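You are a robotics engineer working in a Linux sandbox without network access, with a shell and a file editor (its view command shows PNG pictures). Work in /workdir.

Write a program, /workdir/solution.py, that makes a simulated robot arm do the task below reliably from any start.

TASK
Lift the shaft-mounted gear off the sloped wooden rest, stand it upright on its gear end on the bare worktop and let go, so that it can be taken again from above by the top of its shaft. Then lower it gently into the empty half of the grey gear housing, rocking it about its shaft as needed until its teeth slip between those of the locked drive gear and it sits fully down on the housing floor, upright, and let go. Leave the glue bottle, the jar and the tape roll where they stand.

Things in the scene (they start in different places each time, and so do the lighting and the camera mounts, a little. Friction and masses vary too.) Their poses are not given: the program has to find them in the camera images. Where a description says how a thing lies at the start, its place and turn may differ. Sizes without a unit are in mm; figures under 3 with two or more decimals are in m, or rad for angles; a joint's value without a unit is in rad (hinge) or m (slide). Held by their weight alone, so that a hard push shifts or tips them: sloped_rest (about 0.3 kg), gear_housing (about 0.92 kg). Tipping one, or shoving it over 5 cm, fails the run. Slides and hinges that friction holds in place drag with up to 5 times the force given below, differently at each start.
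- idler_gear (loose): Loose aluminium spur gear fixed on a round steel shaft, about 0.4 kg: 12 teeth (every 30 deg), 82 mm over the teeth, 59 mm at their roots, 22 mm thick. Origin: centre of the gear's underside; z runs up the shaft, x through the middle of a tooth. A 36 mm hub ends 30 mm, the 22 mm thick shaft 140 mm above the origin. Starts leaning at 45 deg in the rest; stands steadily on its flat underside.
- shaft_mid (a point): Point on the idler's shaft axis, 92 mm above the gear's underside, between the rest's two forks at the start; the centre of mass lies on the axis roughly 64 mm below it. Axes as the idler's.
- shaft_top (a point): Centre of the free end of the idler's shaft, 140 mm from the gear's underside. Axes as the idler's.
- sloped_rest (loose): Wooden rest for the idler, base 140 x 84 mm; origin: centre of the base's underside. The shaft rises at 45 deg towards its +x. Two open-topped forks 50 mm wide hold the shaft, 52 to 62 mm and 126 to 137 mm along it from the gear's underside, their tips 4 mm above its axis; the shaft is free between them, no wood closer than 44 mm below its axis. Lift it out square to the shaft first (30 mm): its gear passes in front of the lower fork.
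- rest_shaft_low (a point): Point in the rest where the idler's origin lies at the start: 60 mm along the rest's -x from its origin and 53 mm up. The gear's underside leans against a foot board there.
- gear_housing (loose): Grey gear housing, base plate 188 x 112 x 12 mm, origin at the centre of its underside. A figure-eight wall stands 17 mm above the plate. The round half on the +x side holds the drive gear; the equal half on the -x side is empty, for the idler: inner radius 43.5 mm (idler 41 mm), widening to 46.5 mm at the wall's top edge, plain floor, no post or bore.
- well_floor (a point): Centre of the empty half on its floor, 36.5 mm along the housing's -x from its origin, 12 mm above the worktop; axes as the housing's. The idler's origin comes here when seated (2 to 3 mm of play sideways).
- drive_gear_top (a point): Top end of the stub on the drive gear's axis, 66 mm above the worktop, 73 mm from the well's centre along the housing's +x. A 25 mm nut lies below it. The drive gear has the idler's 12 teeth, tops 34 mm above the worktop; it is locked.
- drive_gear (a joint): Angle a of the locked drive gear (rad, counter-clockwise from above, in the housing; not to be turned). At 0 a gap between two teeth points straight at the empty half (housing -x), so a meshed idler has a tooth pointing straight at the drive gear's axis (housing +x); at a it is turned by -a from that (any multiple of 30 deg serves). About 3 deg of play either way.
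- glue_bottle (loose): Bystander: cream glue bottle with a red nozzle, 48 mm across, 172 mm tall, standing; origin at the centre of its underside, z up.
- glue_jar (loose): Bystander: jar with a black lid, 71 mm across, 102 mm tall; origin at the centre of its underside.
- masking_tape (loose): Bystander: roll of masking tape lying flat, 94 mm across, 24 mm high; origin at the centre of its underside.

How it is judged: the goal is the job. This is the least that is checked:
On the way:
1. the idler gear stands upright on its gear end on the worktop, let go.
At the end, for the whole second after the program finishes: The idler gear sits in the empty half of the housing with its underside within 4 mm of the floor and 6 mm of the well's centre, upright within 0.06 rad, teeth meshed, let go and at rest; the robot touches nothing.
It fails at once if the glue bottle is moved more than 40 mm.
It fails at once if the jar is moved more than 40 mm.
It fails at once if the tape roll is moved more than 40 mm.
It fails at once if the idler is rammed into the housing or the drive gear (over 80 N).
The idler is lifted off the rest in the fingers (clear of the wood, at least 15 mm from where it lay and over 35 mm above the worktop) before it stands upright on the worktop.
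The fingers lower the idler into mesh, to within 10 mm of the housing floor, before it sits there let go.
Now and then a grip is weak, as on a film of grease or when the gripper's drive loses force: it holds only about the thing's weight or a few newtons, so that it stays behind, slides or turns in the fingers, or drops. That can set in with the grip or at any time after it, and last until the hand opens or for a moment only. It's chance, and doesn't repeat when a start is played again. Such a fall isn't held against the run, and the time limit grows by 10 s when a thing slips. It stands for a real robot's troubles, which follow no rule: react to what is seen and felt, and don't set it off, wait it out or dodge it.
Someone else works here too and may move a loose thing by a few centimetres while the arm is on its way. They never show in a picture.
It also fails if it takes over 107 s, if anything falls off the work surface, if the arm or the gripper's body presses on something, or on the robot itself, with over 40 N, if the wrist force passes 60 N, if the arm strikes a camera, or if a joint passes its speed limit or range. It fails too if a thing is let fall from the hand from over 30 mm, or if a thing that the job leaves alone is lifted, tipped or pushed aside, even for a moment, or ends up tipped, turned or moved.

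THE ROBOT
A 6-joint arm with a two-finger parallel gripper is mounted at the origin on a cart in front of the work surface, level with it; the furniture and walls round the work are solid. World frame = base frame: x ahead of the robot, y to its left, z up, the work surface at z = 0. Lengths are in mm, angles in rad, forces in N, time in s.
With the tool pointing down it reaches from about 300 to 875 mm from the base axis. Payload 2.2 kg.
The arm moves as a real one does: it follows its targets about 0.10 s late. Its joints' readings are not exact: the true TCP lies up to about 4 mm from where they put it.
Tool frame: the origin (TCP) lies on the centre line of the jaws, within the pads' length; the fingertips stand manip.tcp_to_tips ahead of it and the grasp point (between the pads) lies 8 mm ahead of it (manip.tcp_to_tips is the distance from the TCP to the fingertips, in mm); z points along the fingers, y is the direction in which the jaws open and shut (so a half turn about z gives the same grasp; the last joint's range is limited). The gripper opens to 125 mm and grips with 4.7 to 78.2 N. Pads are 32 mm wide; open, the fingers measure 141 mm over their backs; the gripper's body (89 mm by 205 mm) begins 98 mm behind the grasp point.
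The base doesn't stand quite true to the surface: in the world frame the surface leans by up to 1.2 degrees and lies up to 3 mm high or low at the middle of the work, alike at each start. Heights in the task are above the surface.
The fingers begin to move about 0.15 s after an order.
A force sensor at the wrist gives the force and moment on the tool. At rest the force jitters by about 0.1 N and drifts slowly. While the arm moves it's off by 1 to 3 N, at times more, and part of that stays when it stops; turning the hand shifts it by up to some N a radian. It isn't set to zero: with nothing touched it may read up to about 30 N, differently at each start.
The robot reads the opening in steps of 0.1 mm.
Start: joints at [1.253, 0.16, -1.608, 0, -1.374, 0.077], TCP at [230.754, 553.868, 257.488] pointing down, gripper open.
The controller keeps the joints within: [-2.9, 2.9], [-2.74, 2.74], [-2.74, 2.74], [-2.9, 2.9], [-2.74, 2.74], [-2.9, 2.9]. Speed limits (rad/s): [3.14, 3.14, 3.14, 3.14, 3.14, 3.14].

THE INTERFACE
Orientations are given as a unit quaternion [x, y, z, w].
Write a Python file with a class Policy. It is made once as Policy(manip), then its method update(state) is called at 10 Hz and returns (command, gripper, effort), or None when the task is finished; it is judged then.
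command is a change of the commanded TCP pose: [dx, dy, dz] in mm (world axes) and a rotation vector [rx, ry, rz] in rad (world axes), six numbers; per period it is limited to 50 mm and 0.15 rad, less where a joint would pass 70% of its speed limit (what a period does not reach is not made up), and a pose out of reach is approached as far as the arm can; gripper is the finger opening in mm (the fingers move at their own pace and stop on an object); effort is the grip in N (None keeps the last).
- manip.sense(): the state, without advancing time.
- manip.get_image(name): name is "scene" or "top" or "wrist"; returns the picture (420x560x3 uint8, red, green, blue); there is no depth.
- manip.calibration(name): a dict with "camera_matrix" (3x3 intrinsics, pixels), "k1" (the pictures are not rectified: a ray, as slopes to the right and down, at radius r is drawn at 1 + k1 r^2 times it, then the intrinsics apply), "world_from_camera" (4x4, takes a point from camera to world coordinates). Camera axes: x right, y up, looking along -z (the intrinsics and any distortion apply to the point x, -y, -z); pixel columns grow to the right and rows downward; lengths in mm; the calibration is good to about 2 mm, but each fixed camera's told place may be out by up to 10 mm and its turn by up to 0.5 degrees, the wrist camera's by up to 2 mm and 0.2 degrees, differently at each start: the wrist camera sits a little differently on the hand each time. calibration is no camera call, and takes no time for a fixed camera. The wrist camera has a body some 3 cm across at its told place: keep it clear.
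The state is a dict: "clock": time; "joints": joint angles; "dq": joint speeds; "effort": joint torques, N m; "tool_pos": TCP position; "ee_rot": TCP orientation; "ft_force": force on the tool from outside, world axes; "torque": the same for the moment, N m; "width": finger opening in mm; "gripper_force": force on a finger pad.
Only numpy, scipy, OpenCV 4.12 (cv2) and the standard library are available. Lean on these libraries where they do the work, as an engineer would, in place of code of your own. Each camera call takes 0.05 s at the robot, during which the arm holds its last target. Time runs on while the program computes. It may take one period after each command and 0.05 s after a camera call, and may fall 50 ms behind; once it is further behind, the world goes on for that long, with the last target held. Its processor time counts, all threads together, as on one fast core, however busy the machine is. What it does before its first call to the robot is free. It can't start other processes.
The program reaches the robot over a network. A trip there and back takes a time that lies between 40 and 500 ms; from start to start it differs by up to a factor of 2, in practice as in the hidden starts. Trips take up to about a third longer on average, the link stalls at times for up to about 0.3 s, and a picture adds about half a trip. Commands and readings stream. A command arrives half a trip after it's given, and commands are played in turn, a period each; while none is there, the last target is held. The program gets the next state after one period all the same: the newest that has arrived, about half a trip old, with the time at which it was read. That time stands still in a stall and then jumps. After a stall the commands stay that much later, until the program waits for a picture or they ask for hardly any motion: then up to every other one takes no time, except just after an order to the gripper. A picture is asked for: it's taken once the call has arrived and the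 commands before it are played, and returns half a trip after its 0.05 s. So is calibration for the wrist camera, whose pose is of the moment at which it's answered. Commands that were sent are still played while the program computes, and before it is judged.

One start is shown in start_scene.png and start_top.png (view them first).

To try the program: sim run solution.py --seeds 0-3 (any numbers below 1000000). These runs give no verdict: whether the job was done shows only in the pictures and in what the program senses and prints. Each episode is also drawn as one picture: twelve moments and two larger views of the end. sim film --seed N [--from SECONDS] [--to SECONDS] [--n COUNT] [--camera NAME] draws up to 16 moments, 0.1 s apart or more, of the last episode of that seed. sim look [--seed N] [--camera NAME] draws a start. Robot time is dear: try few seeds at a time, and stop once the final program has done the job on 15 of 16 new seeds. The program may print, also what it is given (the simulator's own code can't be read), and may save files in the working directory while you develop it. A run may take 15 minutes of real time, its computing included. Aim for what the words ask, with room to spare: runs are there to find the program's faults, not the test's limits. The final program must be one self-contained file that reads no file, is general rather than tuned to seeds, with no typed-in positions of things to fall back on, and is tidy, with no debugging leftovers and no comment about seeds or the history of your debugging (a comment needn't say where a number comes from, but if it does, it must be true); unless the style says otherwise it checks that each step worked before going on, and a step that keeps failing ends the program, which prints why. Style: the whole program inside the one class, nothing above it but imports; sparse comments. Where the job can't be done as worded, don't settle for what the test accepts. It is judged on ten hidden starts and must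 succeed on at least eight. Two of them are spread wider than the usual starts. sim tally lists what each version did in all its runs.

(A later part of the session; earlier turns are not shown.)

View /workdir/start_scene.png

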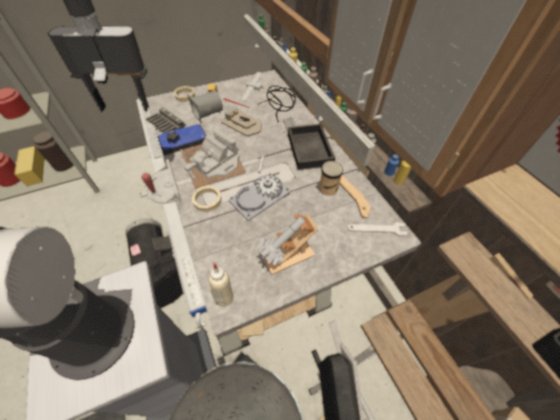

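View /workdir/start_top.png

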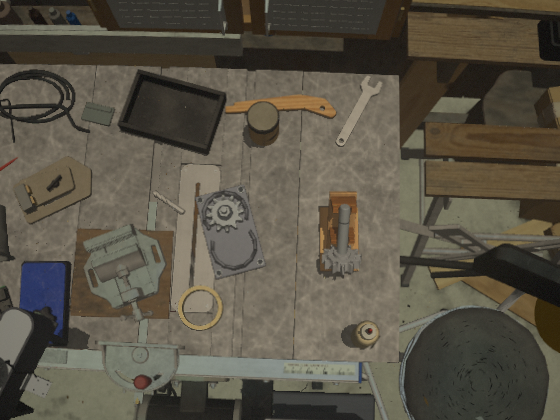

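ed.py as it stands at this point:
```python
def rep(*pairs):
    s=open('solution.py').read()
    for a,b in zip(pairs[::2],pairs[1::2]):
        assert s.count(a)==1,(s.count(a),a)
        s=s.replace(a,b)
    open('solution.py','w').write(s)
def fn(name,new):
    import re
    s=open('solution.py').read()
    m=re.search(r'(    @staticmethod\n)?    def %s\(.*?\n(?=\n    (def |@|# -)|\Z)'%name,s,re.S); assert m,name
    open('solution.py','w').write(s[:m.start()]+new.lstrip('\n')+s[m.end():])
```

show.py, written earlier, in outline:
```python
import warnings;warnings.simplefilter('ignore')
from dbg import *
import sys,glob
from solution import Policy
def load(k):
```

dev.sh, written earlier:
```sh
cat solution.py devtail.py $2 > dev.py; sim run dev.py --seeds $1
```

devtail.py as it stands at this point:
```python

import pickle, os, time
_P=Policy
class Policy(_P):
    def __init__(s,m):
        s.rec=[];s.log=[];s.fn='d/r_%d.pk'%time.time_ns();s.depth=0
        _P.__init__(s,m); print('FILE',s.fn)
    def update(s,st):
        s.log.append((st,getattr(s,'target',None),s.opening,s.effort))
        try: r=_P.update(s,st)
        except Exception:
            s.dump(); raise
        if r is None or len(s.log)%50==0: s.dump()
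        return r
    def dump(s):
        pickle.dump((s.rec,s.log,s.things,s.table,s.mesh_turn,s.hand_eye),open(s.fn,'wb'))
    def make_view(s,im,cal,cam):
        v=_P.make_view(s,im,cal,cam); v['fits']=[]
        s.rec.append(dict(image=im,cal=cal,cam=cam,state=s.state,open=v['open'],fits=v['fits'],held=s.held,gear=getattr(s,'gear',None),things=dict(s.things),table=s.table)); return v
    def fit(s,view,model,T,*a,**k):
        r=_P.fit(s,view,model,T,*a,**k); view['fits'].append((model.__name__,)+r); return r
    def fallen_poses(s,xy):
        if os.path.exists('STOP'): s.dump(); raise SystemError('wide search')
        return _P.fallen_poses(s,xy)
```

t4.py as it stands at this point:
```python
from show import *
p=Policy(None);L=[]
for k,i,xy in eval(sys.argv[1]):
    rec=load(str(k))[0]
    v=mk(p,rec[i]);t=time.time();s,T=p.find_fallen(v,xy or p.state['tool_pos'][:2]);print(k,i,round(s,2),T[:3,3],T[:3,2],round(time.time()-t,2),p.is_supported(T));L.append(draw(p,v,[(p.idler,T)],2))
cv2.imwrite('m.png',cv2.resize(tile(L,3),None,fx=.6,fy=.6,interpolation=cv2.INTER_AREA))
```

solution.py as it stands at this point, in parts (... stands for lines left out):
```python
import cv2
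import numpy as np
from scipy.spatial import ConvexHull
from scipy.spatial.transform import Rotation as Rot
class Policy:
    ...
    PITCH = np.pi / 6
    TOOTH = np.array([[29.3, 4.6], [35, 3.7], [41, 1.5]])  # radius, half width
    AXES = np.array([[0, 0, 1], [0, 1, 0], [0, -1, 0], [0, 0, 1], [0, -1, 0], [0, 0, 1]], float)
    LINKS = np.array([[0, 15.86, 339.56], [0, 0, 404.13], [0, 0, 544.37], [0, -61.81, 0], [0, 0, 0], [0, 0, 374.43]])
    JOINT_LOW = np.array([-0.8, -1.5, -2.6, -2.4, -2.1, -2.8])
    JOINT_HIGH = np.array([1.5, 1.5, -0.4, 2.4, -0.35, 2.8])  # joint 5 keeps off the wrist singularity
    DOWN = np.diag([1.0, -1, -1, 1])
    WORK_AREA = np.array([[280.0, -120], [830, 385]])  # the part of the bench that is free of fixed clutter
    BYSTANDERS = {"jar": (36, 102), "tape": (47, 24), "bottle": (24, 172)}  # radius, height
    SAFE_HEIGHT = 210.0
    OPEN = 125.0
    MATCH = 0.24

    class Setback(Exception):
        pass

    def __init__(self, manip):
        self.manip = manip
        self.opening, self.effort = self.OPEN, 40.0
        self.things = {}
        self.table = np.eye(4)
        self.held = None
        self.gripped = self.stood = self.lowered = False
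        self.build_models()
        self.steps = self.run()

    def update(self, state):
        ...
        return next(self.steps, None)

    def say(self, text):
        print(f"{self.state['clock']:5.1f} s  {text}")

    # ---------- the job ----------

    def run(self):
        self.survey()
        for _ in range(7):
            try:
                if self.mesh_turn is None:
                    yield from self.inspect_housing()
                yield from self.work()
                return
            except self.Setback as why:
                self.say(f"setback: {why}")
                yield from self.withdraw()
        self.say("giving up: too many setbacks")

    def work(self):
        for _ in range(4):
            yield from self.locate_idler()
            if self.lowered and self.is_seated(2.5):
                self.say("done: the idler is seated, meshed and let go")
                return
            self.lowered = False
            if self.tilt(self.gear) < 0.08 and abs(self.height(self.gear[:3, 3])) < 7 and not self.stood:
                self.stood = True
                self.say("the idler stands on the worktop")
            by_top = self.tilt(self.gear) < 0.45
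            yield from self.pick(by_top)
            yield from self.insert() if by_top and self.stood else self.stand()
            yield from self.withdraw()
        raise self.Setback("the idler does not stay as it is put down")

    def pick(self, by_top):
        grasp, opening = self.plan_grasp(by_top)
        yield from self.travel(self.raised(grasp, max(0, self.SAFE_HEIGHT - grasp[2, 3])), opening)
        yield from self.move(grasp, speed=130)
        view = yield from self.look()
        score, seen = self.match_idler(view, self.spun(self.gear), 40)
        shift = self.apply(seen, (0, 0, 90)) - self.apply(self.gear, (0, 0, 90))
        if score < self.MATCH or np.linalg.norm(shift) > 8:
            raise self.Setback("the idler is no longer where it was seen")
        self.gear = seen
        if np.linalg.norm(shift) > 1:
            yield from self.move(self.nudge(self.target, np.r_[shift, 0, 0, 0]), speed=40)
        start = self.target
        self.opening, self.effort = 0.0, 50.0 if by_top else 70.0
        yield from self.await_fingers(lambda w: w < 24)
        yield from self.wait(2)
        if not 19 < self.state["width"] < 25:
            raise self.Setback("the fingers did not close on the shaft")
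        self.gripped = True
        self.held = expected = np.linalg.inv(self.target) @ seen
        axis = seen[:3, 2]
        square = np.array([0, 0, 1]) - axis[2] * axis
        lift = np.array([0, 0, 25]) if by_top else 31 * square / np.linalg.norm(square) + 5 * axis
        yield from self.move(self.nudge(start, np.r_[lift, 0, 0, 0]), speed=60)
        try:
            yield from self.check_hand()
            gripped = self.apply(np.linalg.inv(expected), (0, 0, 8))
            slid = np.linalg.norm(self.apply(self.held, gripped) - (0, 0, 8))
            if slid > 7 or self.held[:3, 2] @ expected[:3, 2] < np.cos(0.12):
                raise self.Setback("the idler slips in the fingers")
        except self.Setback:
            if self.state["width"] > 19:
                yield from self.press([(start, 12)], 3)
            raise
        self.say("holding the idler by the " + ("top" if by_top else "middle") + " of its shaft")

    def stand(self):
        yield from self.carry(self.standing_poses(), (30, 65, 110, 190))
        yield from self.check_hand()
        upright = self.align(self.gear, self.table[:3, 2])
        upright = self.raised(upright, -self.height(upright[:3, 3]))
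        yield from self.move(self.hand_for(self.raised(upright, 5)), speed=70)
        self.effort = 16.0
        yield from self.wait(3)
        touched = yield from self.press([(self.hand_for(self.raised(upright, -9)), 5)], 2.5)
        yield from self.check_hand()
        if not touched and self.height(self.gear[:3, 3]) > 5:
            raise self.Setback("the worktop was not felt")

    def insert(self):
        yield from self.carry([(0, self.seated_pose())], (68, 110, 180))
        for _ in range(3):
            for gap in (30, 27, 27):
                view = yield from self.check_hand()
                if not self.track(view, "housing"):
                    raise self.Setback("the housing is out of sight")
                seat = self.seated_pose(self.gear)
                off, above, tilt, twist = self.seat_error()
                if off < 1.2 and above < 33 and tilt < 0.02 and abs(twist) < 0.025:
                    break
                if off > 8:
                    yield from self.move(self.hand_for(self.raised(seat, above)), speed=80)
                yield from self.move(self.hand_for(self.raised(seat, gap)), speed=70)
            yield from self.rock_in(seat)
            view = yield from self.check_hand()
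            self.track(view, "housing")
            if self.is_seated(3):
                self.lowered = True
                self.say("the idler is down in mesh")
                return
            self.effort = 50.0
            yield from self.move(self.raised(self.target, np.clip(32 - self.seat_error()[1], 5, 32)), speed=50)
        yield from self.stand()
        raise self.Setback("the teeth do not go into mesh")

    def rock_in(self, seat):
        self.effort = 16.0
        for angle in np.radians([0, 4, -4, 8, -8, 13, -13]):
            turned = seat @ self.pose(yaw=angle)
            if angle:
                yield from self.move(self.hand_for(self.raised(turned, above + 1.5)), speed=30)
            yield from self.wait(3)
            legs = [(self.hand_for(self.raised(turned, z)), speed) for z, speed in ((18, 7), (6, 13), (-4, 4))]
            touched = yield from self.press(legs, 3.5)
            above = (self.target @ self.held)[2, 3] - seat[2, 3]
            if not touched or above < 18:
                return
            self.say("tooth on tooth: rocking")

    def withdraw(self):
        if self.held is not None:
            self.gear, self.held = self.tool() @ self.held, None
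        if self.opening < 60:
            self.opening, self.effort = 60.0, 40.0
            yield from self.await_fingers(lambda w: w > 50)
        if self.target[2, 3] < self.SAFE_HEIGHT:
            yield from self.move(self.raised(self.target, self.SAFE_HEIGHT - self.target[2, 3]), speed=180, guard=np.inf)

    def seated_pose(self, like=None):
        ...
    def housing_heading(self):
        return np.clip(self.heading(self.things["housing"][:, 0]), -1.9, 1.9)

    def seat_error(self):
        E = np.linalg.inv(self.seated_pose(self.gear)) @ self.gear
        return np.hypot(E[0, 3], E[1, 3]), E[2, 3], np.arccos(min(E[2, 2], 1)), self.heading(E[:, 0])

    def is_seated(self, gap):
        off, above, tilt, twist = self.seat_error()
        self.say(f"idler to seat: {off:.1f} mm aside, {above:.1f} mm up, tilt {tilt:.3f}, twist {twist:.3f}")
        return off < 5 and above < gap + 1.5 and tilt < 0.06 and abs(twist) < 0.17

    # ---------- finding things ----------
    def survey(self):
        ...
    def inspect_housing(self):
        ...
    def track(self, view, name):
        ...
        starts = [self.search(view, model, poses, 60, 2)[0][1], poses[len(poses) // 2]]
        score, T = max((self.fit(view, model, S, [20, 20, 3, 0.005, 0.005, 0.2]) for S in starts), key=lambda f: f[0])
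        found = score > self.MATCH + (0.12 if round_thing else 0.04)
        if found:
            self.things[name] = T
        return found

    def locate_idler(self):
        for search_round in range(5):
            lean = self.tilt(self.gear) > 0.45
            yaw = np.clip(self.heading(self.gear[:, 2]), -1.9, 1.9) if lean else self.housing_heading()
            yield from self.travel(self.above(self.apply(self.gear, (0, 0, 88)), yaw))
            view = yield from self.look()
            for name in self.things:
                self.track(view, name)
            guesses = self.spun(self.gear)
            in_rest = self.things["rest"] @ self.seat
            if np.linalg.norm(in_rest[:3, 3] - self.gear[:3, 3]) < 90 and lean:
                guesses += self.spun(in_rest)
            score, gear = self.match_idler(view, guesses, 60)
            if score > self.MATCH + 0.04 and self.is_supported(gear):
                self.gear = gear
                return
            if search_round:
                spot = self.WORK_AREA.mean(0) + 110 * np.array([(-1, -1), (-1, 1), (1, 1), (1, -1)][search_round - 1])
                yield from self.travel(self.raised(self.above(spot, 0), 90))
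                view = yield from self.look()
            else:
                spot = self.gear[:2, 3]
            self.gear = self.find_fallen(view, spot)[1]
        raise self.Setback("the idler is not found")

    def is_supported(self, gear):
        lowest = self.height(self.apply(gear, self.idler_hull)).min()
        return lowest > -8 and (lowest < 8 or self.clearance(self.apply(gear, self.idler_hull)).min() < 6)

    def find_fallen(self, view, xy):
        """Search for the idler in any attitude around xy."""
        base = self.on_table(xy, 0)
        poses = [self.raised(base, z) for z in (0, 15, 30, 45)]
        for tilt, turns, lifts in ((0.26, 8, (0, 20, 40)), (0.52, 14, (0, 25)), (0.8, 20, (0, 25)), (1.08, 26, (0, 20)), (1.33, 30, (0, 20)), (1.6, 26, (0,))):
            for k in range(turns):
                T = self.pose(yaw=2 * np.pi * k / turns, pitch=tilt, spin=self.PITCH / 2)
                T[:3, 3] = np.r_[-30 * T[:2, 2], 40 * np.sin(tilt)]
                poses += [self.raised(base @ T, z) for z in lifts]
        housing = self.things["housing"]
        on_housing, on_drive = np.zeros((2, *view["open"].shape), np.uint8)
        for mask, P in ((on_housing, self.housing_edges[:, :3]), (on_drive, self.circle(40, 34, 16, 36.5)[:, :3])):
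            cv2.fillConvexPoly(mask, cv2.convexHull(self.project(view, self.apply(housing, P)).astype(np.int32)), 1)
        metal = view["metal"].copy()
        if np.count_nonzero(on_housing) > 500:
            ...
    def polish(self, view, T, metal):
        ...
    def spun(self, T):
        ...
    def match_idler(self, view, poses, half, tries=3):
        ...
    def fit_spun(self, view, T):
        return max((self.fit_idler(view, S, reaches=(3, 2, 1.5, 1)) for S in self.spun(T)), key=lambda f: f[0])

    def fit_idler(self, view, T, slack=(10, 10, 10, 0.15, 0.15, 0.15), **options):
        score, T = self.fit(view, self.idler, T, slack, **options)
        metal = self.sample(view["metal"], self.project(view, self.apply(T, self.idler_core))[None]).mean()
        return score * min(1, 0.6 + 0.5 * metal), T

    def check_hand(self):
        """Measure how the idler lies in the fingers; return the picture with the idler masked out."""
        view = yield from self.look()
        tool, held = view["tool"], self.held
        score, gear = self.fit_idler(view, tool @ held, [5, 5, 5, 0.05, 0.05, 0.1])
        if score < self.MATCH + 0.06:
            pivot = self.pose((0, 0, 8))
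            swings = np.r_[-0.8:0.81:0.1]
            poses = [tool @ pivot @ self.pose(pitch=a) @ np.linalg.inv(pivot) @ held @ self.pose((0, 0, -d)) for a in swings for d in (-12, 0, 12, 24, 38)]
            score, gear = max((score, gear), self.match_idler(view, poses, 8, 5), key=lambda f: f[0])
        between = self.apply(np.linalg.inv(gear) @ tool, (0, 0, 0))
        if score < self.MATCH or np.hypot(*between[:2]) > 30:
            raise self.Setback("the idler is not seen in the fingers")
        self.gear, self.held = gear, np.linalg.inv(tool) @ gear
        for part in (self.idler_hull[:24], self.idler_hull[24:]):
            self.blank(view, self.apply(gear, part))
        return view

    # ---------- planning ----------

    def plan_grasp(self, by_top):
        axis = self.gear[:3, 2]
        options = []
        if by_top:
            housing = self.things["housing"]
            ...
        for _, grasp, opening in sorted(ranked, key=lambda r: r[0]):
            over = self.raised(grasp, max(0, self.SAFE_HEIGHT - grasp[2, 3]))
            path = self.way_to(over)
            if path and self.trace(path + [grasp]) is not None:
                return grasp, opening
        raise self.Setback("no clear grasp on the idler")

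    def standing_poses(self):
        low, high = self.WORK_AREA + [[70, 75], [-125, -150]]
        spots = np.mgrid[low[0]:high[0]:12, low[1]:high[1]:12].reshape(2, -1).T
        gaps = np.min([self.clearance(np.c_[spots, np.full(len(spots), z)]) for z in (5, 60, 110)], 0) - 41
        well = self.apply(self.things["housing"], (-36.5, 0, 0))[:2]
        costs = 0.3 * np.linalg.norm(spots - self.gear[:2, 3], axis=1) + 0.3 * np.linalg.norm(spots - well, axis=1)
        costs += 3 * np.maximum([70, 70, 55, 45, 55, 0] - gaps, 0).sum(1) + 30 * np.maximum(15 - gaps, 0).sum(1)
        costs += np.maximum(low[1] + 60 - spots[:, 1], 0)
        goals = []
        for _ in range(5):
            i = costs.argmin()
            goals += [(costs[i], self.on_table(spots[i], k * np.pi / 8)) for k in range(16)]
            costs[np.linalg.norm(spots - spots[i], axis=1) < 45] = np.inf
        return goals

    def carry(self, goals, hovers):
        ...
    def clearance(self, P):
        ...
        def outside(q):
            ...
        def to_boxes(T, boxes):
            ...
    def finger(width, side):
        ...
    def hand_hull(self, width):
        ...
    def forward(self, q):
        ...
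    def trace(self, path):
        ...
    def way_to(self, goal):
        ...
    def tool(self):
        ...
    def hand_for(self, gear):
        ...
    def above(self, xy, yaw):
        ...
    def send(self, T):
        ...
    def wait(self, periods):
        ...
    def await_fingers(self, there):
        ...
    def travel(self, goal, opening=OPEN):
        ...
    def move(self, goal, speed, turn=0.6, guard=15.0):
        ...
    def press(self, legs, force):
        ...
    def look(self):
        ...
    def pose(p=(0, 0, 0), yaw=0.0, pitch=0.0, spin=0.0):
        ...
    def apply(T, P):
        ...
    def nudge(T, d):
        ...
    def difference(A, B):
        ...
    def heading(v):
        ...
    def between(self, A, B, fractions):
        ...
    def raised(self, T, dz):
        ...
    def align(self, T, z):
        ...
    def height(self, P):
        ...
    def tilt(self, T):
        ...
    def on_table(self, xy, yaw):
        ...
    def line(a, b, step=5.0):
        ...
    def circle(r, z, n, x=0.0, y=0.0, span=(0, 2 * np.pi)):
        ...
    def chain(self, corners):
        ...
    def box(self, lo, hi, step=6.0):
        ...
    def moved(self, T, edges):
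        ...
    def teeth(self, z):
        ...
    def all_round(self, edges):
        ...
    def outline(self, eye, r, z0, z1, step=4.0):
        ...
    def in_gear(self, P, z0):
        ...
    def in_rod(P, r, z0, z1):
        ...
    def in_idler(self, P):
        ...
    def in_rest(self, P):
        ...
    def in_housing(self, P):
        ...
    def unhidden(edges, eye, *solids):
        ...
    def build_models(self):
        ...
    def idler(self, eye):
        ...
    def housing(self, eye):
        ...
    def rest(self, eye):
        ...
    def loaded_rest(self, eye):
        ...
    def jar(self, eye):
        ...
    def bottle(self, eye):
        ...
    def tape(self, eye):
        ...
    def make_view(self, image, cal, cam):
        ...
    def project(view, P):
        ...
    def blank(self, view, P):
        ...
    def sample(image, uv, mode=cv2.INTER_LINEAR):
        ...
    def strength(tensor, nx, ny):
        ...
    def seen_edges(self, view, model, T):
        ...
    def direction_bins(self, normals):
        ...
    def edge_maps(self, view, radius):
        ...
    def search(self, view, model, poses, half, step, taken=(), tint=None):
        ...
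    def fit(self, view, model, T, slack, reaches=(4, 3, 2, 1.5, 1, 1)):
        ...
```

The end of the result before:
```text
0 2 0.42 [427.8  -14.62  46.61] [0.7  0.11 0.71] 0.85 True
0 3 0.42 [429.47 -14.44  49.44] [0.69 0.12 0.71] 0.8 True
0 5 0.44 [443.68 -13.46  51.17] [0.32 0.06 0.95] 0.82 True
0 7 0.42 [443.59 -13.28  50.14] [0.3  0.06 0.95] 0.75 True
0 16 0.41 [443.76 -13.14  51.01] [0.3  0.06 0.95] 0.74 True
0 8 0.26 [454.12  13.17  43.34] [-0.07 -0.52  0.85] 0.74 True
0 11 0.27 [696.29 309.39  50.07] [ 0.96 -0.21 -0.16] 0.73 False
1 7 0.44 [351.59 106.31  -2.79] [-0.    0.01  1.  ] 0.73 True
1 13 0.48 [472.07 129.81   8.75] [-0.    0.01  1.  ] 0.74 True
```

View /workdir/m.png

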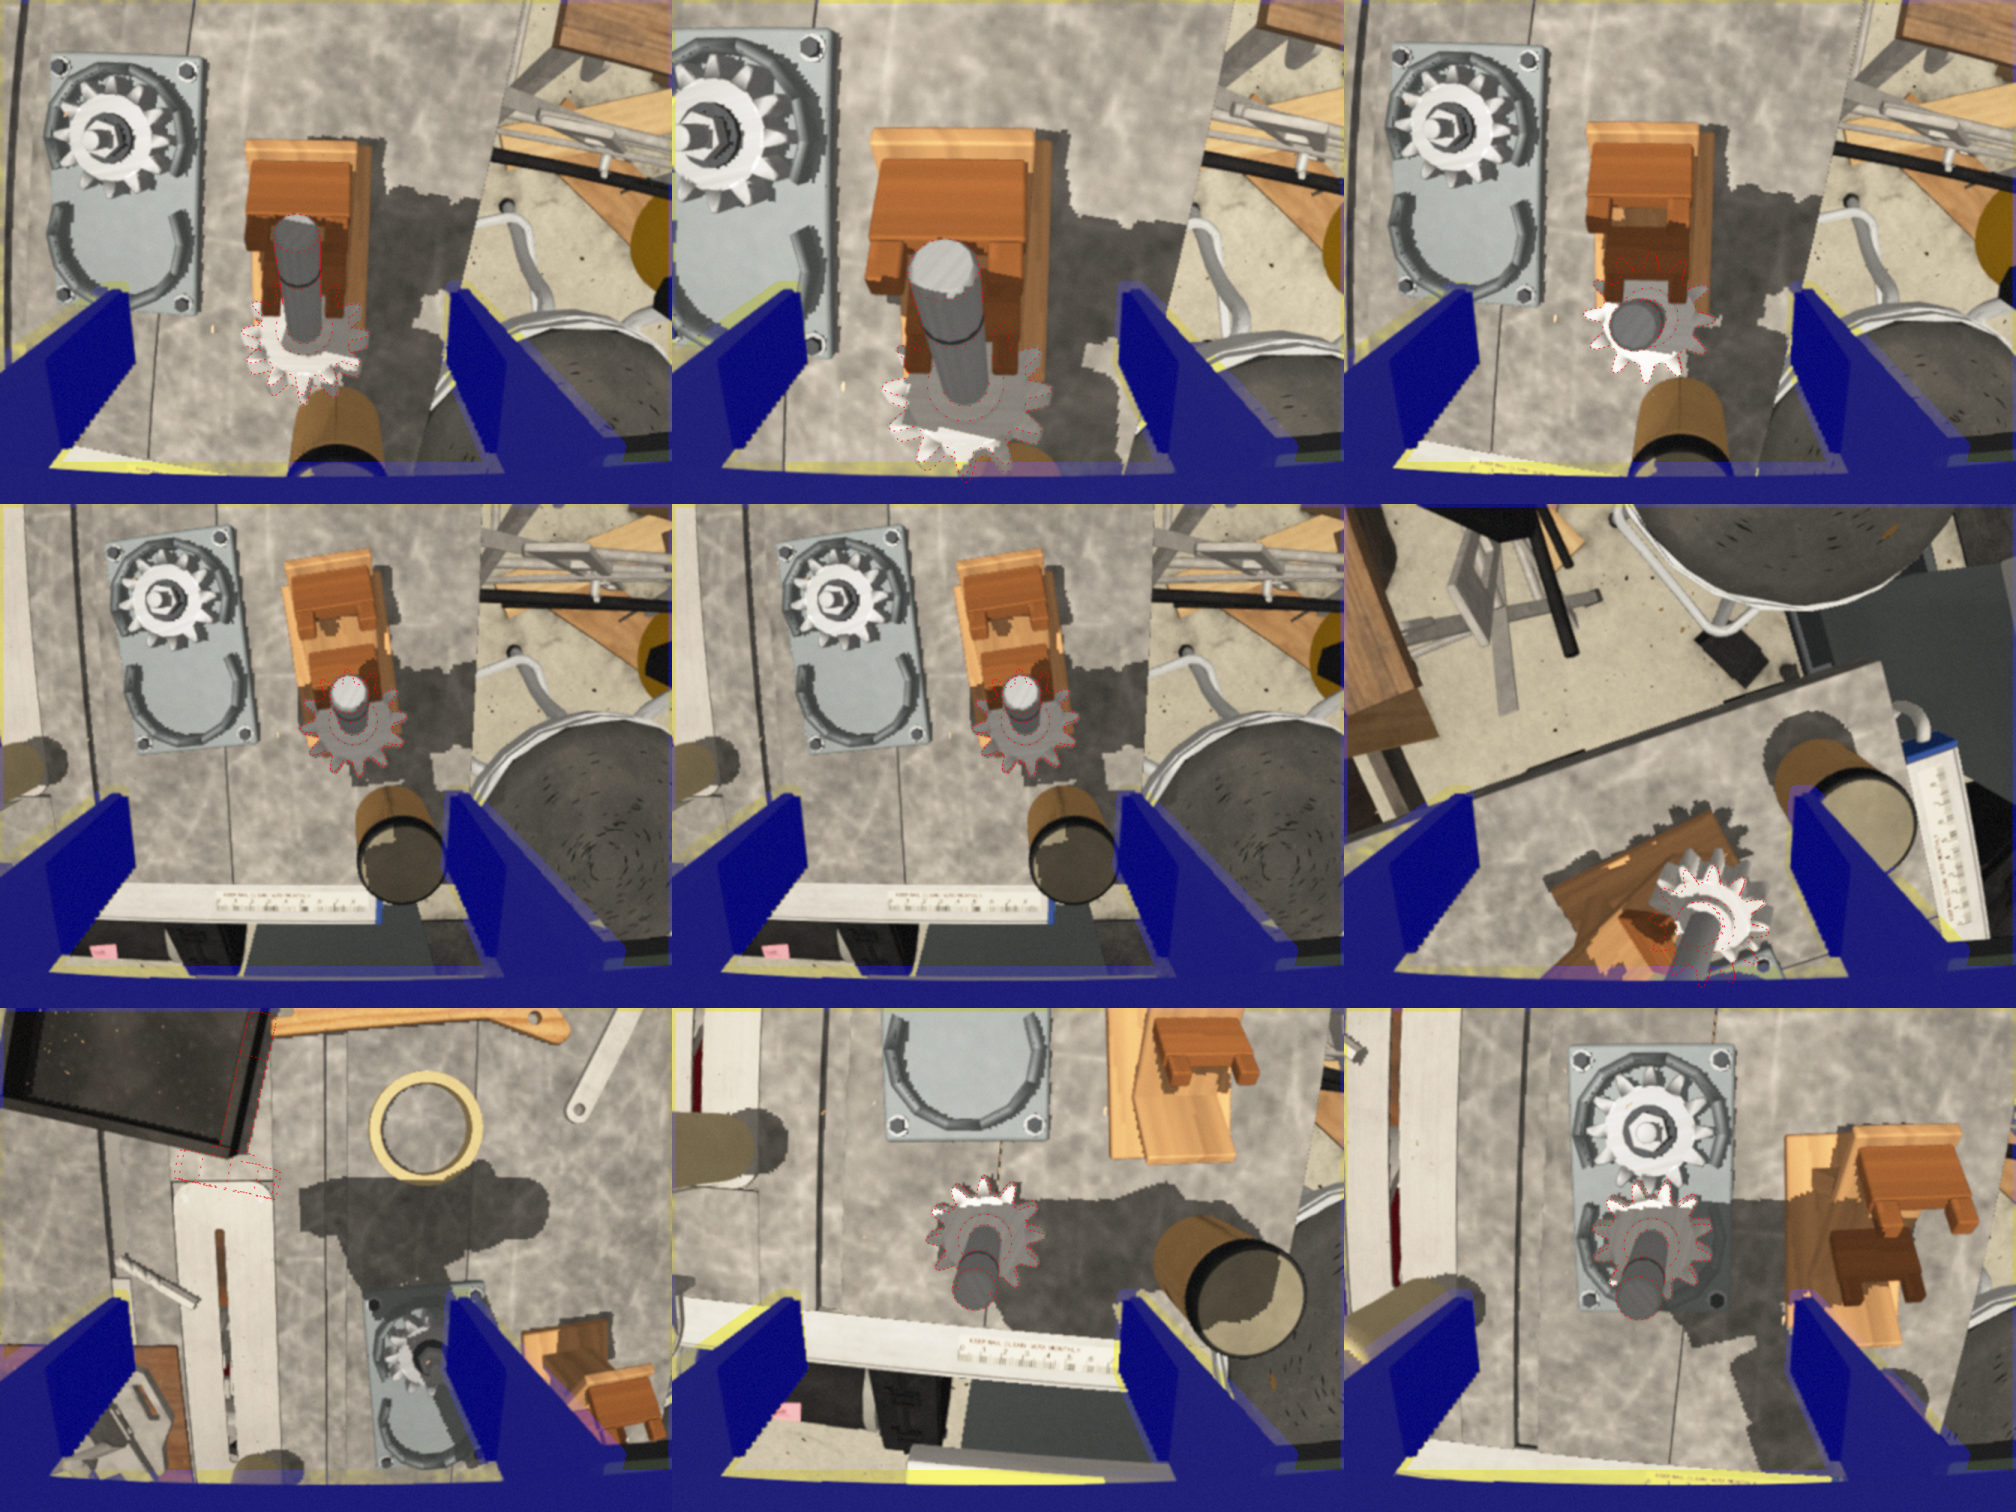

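```bash
cd /workdir; python3 - <<'E'
from ed import *
fn('run','''
    def run(self):
        self.survey()
        for _ in range(7):
            try:
                if self.mesh_turn is None:
                    yield from self.inspect_housing()
                yield from self.work()
                return
            except self.Setback as why:
                self.say(f"setback: {why}")
            yield from self.put_down_safely()
            yield from self.withdraw()
        self.say("giving up: too many setbacks")
''')
fn('locate_idler','''
    def locate_idler(self):
        spots = self.WORK_AREA.mean(0) + 110 * np.array([(-1, -1), (-1, 1), (1, 1), (1, -1)])
        last = self.gear[:2, 3]
        found, view = yield from self.confirm_idler()
        for k, spot in enumerate([last] + sorted(spots, key=lambda xy: np.linalg.norm(xy - last))):
            if found:
                return
            if k:
                yield from self.travel(self.raised(self.above(spot, 0), 90))
                view = yield from self.look()
            score, gear = self.find_fallen(view, spot)
            if score > self.MATCH:
                self.gear = gear
                found, view = yield from self.confirm_idler()
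        if not found:
            raise self.Setback("the idler is not found")

    def confirm_idler(self):
        leaning = self.tilt(self.gear) > 0.45
        yaw = self.heading(self.gear[:, 2]) if leaning else self.housing_heading()
        yield from self.travel(self.above(self.apply(self.gear, (0, 0, 88)), yaw if abs(yaw) < 2.2 else yaw + np.pi))
        view = yield from self.look()
        for name in self.things:
            self.track(view, name)
        guesses = self.spun(self.gear)
        if leaning and self.rest_distance() < 90:
            guesses += self.spun(self.things["rest"] @ self.seat)
        score, gear = self.match_idler(view, guesses, 60)
        hull = self.apply(gear, self.idler_hull)
        lowest = self.height(hull).min()
        found = score > self.MATCH + 0.08 and lowest > -10 and min(lowest, self.clearance(hull).min()) < 10
        if found:
            self.gear = gear
        return found, view

    def rest_distance(self):
        return np.linalg.norm((self.things["rest"] @ self.seat - self.gear)[:3, 3])
''')
fn('is_supported','@@')
rep('@@\n','')
fn('check_hand','''
    def check_hand(self):
        """Measure how the idler lies in the fingers. Returns how far it has slipped, and the picture with it masked out."""
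        view = yield from self.look()
        tool, before = view["tool"], self.held
        score, gear = self.fit_idler(view, tool @ before, [5, 5, 5, 0.05, 0.05, 0.1])
        if score < self.MATCH + 0.12:
            pivot = self.pose((0, 0, 8))
            poses = [tool @ pivot @ self.pose(pitch=swing) @ np.linalg.inv(pivot) @ before @ self.pose((0, 0, -slide))
                     for swing in np.r_[-0.8:0.81:0.1] for slide in (-12, 0, 12, 24, 38)]
            score, gear = max((score, gear), self.match_idler(view, poses, 8, 5), key=lambda f: f[0])
        slip = np.inf
        if score > self.MATCH and np.hypot(*(np.linalg.inv(gear) @ tool)[:2, 3]) < 30:
            self.held = np.linalg.inv(tool) @ gear
            slip = np.linalg.norm(self.held[:3, 3] - before[:3, 3])
        self.gear = tool @ self.held
        for part in (self.idler_hull[:24], self.idler_hull[24:]):
            self.blank(view, self.apply(self.gear, part))
        return slip, view
''')
s=open('solution.py').read()
a=s.index('        self.held = expected =');b=s.index('        self.say("holding the')
open('solution.py','w').write(s[:a]+'''        self.held = np.linalg.inv(start) @ seen
        yield from self.move(self.nudge(start, np.r_[self.plan_lift(), 0, 0, 0]), speed=60)
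        slip, _ = yield from self.check_hand()
        if slip > 9:
            yield from self.press([(start, 12)], 7)
            raise self.Setback("the idler slips in the fingers")
        self.aloft = True
'''+s[b:])
fn('stand','''
    def stand(self):
        yield from self.carry(self.standing_poses(), (30, 65, 110, 190))
        yield from self.check_hand()
        upright = self.align(self.gear, self.table[:3, 2])
        upright = self.raised(upright, -self.height(upright[:3, 3]))
        yield from self.move(self.hand_for(self.raised(upright, 5)), speed=70)
        self.effort = self.LIGHT_GRIP
        yield from self.wait(4)
        yield from self.press([(self.hand_for(self.raised(upright, -9)), 5)], 2.5)
        yield from self.check_hand()
        if self.height(self.apply(self.gear, self.idler_hull)).min() > 7:
            raise self.Setback("the idler is not down on the worktop")
        self.aloft = False
''')
fn('insert','''
    def insert(self):
        yield from self.carry([(0, self.seated_pose())], (68, 110, 180))
        for _ in range(3):
            yield from self.line_up()
            yield from self.rock_in()
            slip, view = yield from self.check_hand()
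            self.track(view, "housing")
            if self.is_seated():
                self.lowered, self.aloft = True, False
                self.say("the idler is down in mesh")
                return
            if slip > 6:
                self.aloft = False
                raise self.Setback("the idler slips in the fingers")
            self.effort = self.FIRM_GRIP
            yield from self.move(self.raised(self.target, np.clip(32 - self.seat_error()[1], 5, 32)), speed=50)
        raise self.Setback("the teeth do not go into mesh")

    def line_up(self):
        """Bring the idler to just above the drive gear, judged with both in the same picture."""
        for _ in range(4):
            _, view = yield from self.check_hand()
            if not self.track(view, "housing"):
                raise self.Setback("the housing is out of sight")
            seat = self.seated_pose(self.gear)
            off, above, tilt, twist = self.seat_error()
            if off > 8 or above < 22:
                yield from self.move(self.raised(self.target, max(0, 28 - above)), speed=70)
                yield from self.move(self.hand_for(self.raised(seat, max(above, 28))), speed=80)
            yield from self.move(self.hand_for(self.raised(seat, 28)), speed=70)
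            if off < 3 and above < 34 and tilt < 0.04 and abs(twist) < 0.06:
                return
        raise self.Setback("the idler does not line up with the well")
''')
fn('rock_in','''
    def rock_in(self):
        self.effort = self.LIGHT_GRIP
        seat, above = self.seated_pose(self.gear), 28
        for angle in np.radians([0, 4, -4, 8, -8, 13, -13]):
            turned = seat @ self.pose(yaw=angle)
            if angle:
                self.say("tooth on tooth: rocking")
                yield from self.move(self.raised(self.target, 2), speed=30)
                yield from self.move(self.hand_for(self.raised(turned, above + 2)), speed=30)
            yield from self.wait(4)
            legs = [(self.hand_for(self.raised(turned, z)), speed) for z, speed in ((18, 6), (6, 12), (-4, 4))]
            touched = yield from self.press(legs, 3.5)
            above = (self.target @ self.held)[2, 3] - seat[2, 3]
            if not touched or above < 19:
                return

    def put_down_safely(self):
        if not self.aloft or self.state["width"] < 15:
            return
        self.effort = self.FIRM_GRIP
        try:
            try:
                yield from self.move(self.raised(self.target, 30), speed=60, guard=np.inf)
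                yield from self.stand()
            except self.Setback as why:
                self.say(f"setback: {why}; lowering the idler on the spot")
                drop = self.height(self.apply(self.target @ self.held, self.idler_hull)).min()
                yield from self.wait(4)
                yield from self.press([(self.raised(self.target, -drop - 5), 10)], 3.5)
        except self.Setback as why:
            self.say(f"setback: {why}")
''')
rep('''            self.gear, self.held = self.tool() @ self.held, None
''','''            self.gear, self.held, self.aloft = self.tool() @ self.held, None, False
''',
'self.gripped = self.stood','self.gripped = self.aloft = self.stood',
'    MATCH = 0.24\n','    FIRM_GRIP, LIGHT_GRIP = 65.0, 16.0  # the light grip lets the shaft slide before a contact gets hard\n    MATCH = 0.24\n',
'0.0, 50.0 if by_top else 70.0','0.0, self.FIRM_GRIP',
'self.is_seated(2.5)','self.is_seated()','def is_seated(self, gap)','def is_seated(self)','above < gap + 1.5','above < 5',
'self.opening, self.effort = 60.0, 40.0','self.opening = 60.0',
'self.OPEN, 40.0','self.OPEN, self.FIRM_GRIP',
'''    def standing_poses(self):''','''    def plan_lift(self):
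        """Straight up, or out of the rest square to its forks until the way up is free."""
        if self.rest_distance() > 40:
            return np.array([0, 0, 28.0])
        out, _, along = (self.things["rest"] @ self.seat)[:3, :3].T * [[-1], [1], [1]]
        gear = self.apply(self.gear, self.idler_edges[:, :3])
        for length in (31, 39, 47, 55):
            lift = length * out + 4 * along
            if self.clearance(gear + lift + np.outer(np.r_[0:70:7], (0, 0, 1))[:, None])[..., 4].min() > 2:
                break
        return lift

    def standing_poses(self):''')
E
sed -i 's/,p.is_supported(T))/)/' t4.py; rm STOP; python3 - <<'E'
s=open('/workdir/devtail.py').read();open('/workdir/devtail.py','w').write(s[:s.index('    def fallen_poses')]+'''    def plan_grasp(s,t):
        g,o=_P.plan_grasp(s,t); print('   grasp',g[:3,3].round(),g[:3,2].round(2),o); return g,o
    def plan_lift(s):
        l=_P.plan_lift(s); print('   lift',l.round()); return l
    def check_hand(s):
        r=yield from _P.check_hand(s); print('   hand slip %.1f score %.2f gear'%(r[0],max(f[1] for f in r[1]['fits'])),s.gear[:2,3].round(),s.height(s.gear[:3,3]).round(1),'q',s.joints.round(2)); return r
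''')
E
sh dev.sh 1-4
```

```text
seed 1: ran (48.06 s, 2.92 s of it while the program computed)
  peaks (forces smoothed over 0.04 s; joint_speed as a share of its limit): {'wrist_N': 11.07, 'joint_speed': 0.52}
  printed:
    FILE d/r_1799223095228644532.pk
       grasp [575. -56. 118.] [ 0.01 -0.   -1.  ] 125.0
       lift [-19.   3.  25.]
       hand slip 1.2 score 0.45 gear [496. -44.] 76.9 q [-0.01  0.14 -1.85 -0.   -1.15  0.13]
     13.6 s  holding the idler by the middle of its shaft
       hand slip 0.7 score 0.50 gear [398. 160.] 29.7 q [ 1.11 -0.02 -2.4  -0.81 -1.2   2.35]
       hand slip 0.5 score 0.48 gear [398. 160.] -1.0 q [ 1.11  0.05 -2.4  -0.84 -1.15  2.42]
     26.5 s  the idler stands on the worktop
       grasp [395. 159. 120.] [ 0.01 -0.01 -1.  ] 125.0
       lift [ 0.  0. 28.]
       hand slip 1.1 score 0.50 gear [395. 158.] 26.6 q [ 0.51 -0.2  -2.18 -0.02 -1.16  0.13]
     32.1 s  holding the idler by the top of its shaft
       hand slip 1.0 score 0.50 gear [546. 180.] 80.9 q [ 0.4   0.14 -1.74 -0.   -1.27 -0.05]
       hand slip 0.0 score 0.51 gear [546. 181.] 39.9 q [ 0.4   0.18 -1.78 -0.01 -1.19 -0.05]
       hand slip 0.5 score 0.50 gear [545. 181.] 12.4 q [ 0.4   0.2  -1.81 -0.01 -1.14 -0.05]
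     43.3 s  idler to seat: 0.1 mm aside, 0.6 mm up, tilt 0.013, twist 0.002
     43.3 s  the idler is down in mesh
     46.4 s  idler to seat: 0.2 mm aside, 0.5 mm up, tilt 0.005, twist 0.001
     46.4 s  done: the idler is seated, meshed and let go
seed 2: ran (48.63 s, 2.67 s of it while the program computed)
  peaks (forces smoothed over 0.04 s; joint_speed as a share of its limit): {'wrist_N': 10.16, 'joint_speed': 0.53}; upsets: ['gear_housing was moved 19 mm at 4.2 s']
  printed:
    FILE d/r_1799223095289846705.pk
       grasp [597. 235. 114.] [-0. -0. -1.] 125.0
       lift [-17.  -9.  25.]
       hand slip 1.3 score 0.48 gear [526. 197.] 76.1 q [ 0.45  0.3  -1.67  0.   -1.17 -0.05]
     13.3 s  holding the idler by the middle of its shaft
       hand slip 0.8 score 0.51 gear [458. 134.] 29.3 q [-0.24 -0.09 -2.28  0.91 -1.06 -1.96]
       hand slip 1.2 score 0.53 gear [457. 133.] -3.2 q [-0.26 -0.   -2.29  0.96 -1.02 -2.06]
     27.3 s  the idler stands on the worktop
       grasp [455. 133. 119.] [ 0.01 -0.   -1.  ] 125.0
       lift [ 0.  0. 28.]
       hand slip 0.8 score 0.57 gear [456. 133.] 26.6 q [ 0.39 -0.07 -2.06 -0.01 -1.14  0.76]
     32.9 s  holding the idler by the top of its shaft
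       hand slip 0.1 score 0.56 gear [569.  24.] 81.1 q [ 0.13  0.13 -1.75 -0.01 -1.27  0.63]
       hand slip 0.5 score 0.54 gear [568.  26.] 40.8 q [ 0.13  0.16 -1.8  -0.01 -1.19  0.63]
       hand slip 0.5 score 0.53 gear [566.  26.] 12.1 q [ 0.14  0.18 -1.82 -0.01 -1.14  0.63]
     44.1 s  idler to seat: 0.6 mm aside, -0.3 mm up, tilt 0.004, twist -0.002
     44.1 s  the idler is down in mesh
     47.1 s  idler to seat: 0.4 mm aside, 0.2 mm up, tilt 0.010, twist -0.003
     47.1 s  done: the idler is seated, meshed and let go
seed 3: ran (43.44 s, 3.05 s of it while the program computed)
  peaks (forces smoothed over 0.04 s; joint_speed as a share of its limit): {'wrist_N': 9.06, 'joint_speed': 0.5}; upsets: ['gear_housing was moved 25 mm at 2.8 s']
  printed:
    FILE d/r_1799223095281968500.pk
       grasp [596.  45. 119.] [ 0.01 -0.01 -1.  ] 125.0
       lift [-17.   9.  25.]
       hand slip 0.8 score 0.47 gear [525.  81.] 77.2 q [ 0.18  0.19 -1.8  -0.01 -1.14  0.65]
     11.8 s  holding the idler by the middle of its shaft
       hand slip 1.7 score 0.50 gear [446. 123.] 28.5 q [ 0.95 -0.01 -2.39 -0.89 -1.12  2.27]
       hand slip 0.8 score 0.52 gear [446. 124.] -0.3 q [ 0.95  0.06 -2.4  -0.93 -1.08  2.35]
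     23.3 s  the idler stands on the worktop
       grasp [445. 123. 123.] [ 0.   -0.01 -1.  ] 125.0
       lift [ 0.  0. 28.]
       hand slip 0.6 score 0.47 gear [445. 122.] 28.5 q [ 0.38 -0.1  -2.08 -0.01 -1.16  0.08]
     29.0 s  holding the idler by the top of its shaft
       hand slip 0.0 score 0.47 gear [491. 273.] 80.7 q [ 0.61  0.11 -1.77 -0.02 -1.27  0.52]
       hand slip 0.3 score 0.46 gear [492. 273.] 40.0 q [ 0.6   0.15 -1.81 -0.02 -1.19  0.52]
       hand slip 0.6 score 0.46 gear [491. 272.] 13.9 q [ 0.6   0.18 -1.83 -0.02 -1.14  0.52]
     39.0 s  idler to seat: 0.5 mm aside, 1.8 mm up, tilt 0.005, twist 0.004
     39.0 s  the idler is down in mesh
     41.8 s  idler to seat: 0.4 mm aside, 2.6 mm up, tilt 0.007, twist 0.003
     41.8 s  done: the idler is seated, meshed and let go
seed 4: ran (53.86 s, 8.09 s of it while the program computed)
  peaks (forces smoothed over 0.04 s; joint_speed as a share of its limit): {'wrist_N': 9.24, 'joint_speed': 0.54}
  printed:
    FILE d/r_1799223095189448964.pk
       grasp [543.  -7. 115.] [-0.01 -0.01 -1.  ] 125.0
       lift [-21. -21.  36.]
       hand slip 1.5 score 0.47 gear [479. -73.] 87.5 q [ 0.04  0.06 -1.92 -0.01 -1.17 -0.77]
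     13.2 s  holding the idler by the middle of its shaft
       hand slip 0.5 score 0.52 gear [458. 135.] 30.3 q [ 0.94  0.02 -2.36 -0.89 -1.11  2.27]
       hand slip 5.4 score 0.43 gear [458. 136.] 0.2 q [ 0.94  0.08 -2.37 -0.92 -1.07  2.33]
     31.5 s  the idler stands on the worktop
       grasp [455. 137. 117.] [ 0.01 -0.02 -1.  ] 125.0
       lift [ 0.  0. 28.]
       hand slip 0.4 score 0.54 gear [455. 135.] 26.1 q [ 0.41 -0.06 -2.06 -0.02 -1.15  0.5 ]
     37.6 s  holding the idler by the top of its shaft
       hand slip 0.4 score 0.56 gear [572. 257.] 79.5 q [ 0.51  0.28 -1.59 -0.01 -1.29  0.36]
       hand slip 0.6 score 0.57 gear [572. 258.] 40.5 q [ 0.51  0.31 -1.63 -0.01 -1.22  0.36]
       hand slip 0.9 score 0.57 gear [572. 256.] 11.1 q [ 0.51  0.33 -1.65 -0.02 -1.17  0.37]
     49.2 s  idler to seat: 1.1 mm aside, -0.8 mm up, tilt 0.008, twist 0.001
     49.2 s  the idler is down in mesh
     52.2 s  idler to seat: 1.4 mm aside, -1.2 mm up, tilt 0.020, twist 0.004
     52.2 s  done: the idler is seated, meshed and let go
seed 1 drawn, picture: /workdir/pics/film_8_1.png
seed 2 drawn, picture: /workdir/pics/film_8_2.png
seed 3 drawn, picture: /workdir/pics/film_8_3.png
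seed 4 drawn, picture: /workdir/pics/film_8_4.png
4 run
```

View /workdir/pics/film_8_4.png

```bash
cd /workdir; python3 show.py d/r_1799223095189448964.pk "range(8)"; python3 - <<'E'
from show import *
rec,log,*_=load('d/r_1799223095189448964.pk');p=Policy(None)
for i in (3,4):
    v=mk(p,rec[i]);T=max((f for f in rec[i]['fits'] if f[0]=='idler'),key=lambda f:f[1])[2]
    print(p.clearance(p.apply(T,p.idler_hull)).min(0),ps(np.linalg.inv(p.things['rest']@p.seat)@T))
for st,T,o,e in log:
    if 12<st['clock']<24 and int(st['clock']*10)%3==0: print('%.2f'%st['clock'],st['tool_pos'],st['ft_force'])
E
```

View /workdir/m.png

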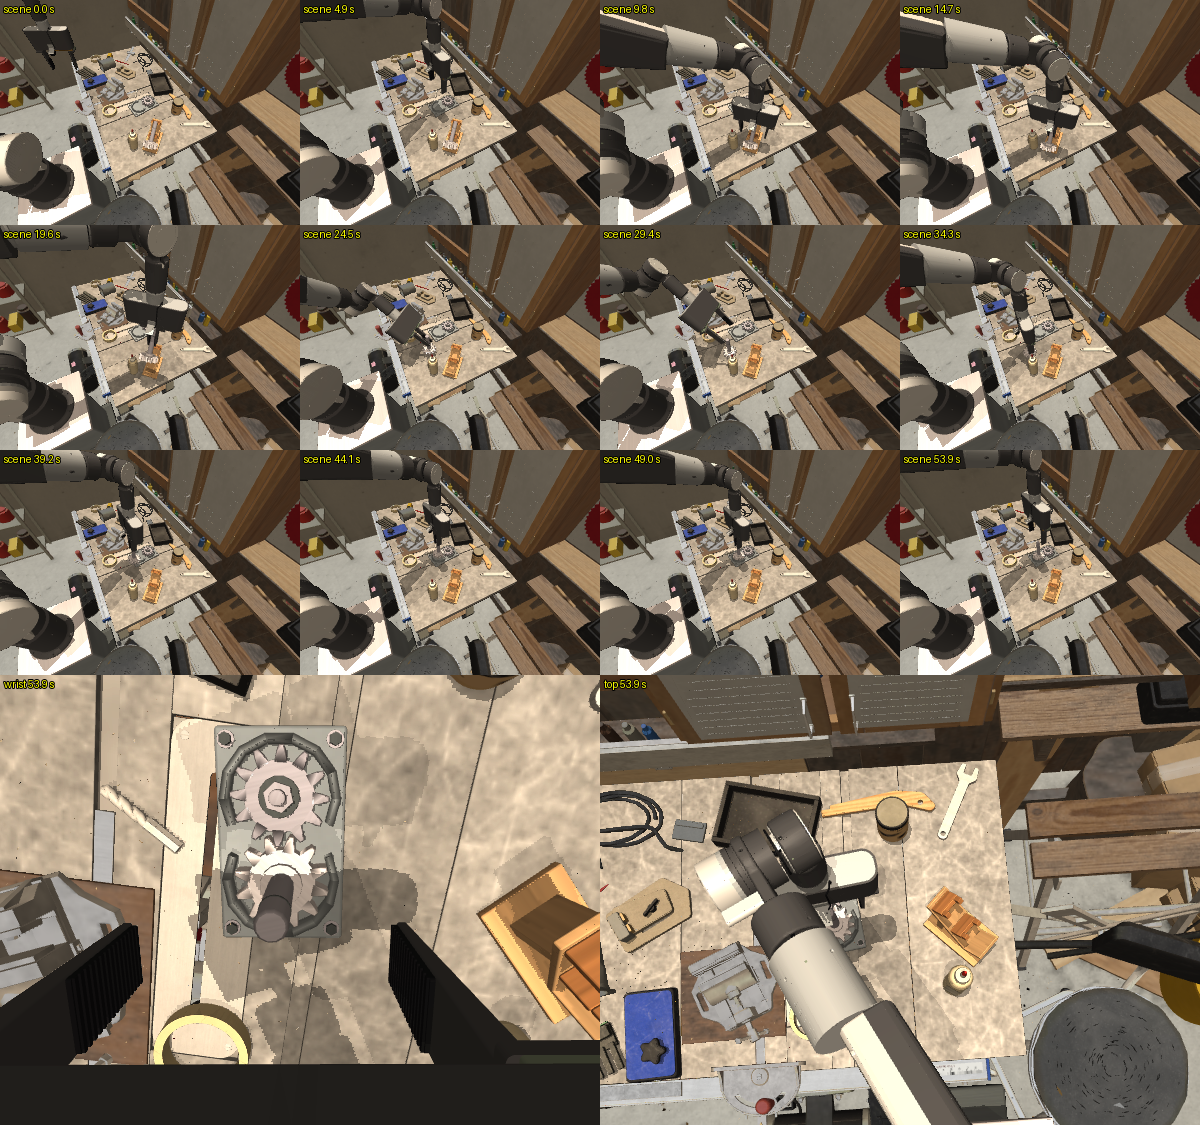

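```text
table [608.33 262.76  -8.23] [0.   0.01 1.  ] -0.21980951927316233
0 0.0 housing 0.00 [594.  264.5   0. ] | rest 0.00 [531.   -2.5   0. ] | jar 0.00 [774.  123.5   0. ] | tape 0.00 [375.  318.5   0. ] | bottle 0.00 [423.   18.5   0. ] ax 
1 4.5 housing 0.63 [608.3 262.7  -8. ] | loaded_rest 0.37 [544.8 -10.4  -4.1] ax 
2 7.0 loaded_rest 0.44 [542.5  -9.1  -4.1] | bottle 0.21 [432.4  11.7  -5.2] | idler 0.43 [499.3 -52.6  45.7] ax [0.49 0.52 0.7 ]
3 9.8 idler 0.38 [499.5 -52.2  47.2] ax [0.49 0.52 0.7 ]
4 13.2 idler 0.47 [479.  -72.7  83.4] ax [0.48 0.51 0.71]
5 24.7 idler 0.52 [458.  135.5  23.7] ax [0.   0.01 1.  ]
6 26.8 idler 0.43 [457.6 135.5  -7. ] ax [-0.    0.02  1.  ]
7 31.5 rest 0.43 [544.4 -10.2  -5.8] | idler 0.50 [456.2 134.6  -9.3] ax [-0.01  0.02  1.  ]
[190.49 299.3   39.63 200.92  -2.16 355.64] [ 0.6  0.2 -2.2] [ 125.7    0.2 -125.9]
[228.21 319.1   39.14 229.67   3.07 376.49] [-45.5   0.1   2.6] [ 152.     0.6 -152. ]
12.07 [534.18 -13.69 131.14] [-6.98  0.12 -6.68]
12.38 [525.37 -23.35 145.91] [-6.96 -0.94 -5.39]
12.68 [521.14 -27.6  152.84] [-6.64 -0.01 -6.21]
18.39 [520.74 -27.78 152.89] [-6.98 -0.04 -6.27]
18.69 [518.42 -27.86 158.16] [-8.53  0.28 -7.31]
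18.98 [520.82 -27.82 194.86] [-6.74 -0.69 -6.45]
19.29 [521.09 -27.86 246.31] [-6.29 -0.84 -6.57]
19.58 [521.19 -27.89 290.4 ] [-7.47 -0.62 -5.57]
19.88 [521.18 -27.92 312.36] [-6.72 -0.45 -5.51]
20.18 [519.32 -24.71 312.37] [-6.49 -0.47 -5.99]
20.49 [513.64 -11.15 309.73] [-7.76 -0.7  -5.88]
20.78 [505.73   7.28 305.95] [-7.68  0.16 -6.74]
21.08 [495.8   30.46 300.9 ] [-7.    1.15 -6.98]
21.37 [485.8   54.47 295.43] [-7.01  1.56 -6.1 ]
21.68 [476.16  81.9  289.75] [-6.82  1.39 -6.9 ]
21.98 [467.2  106.14 284.41] [-7.01  1.22 -6.  ]
22.29 [458.91 125.65 277.91] [-5.78  1.04 -7.97]
22.55 [454.88 136.64 275.18] [-5.77  2.22 -7.77]
22.88 [454.26 140.58 274.81] [-5.65  1.82 -7.38]
23.19 [454.58 140.79 250.04] [-6.25  2.5  -7.92]
23.48 [454.52 140.82 204.31] [-6.32  1.53 -7.4 ]
23.79 [454.66 140.65 153.54] [-5.58  1.21 -7.29]
```

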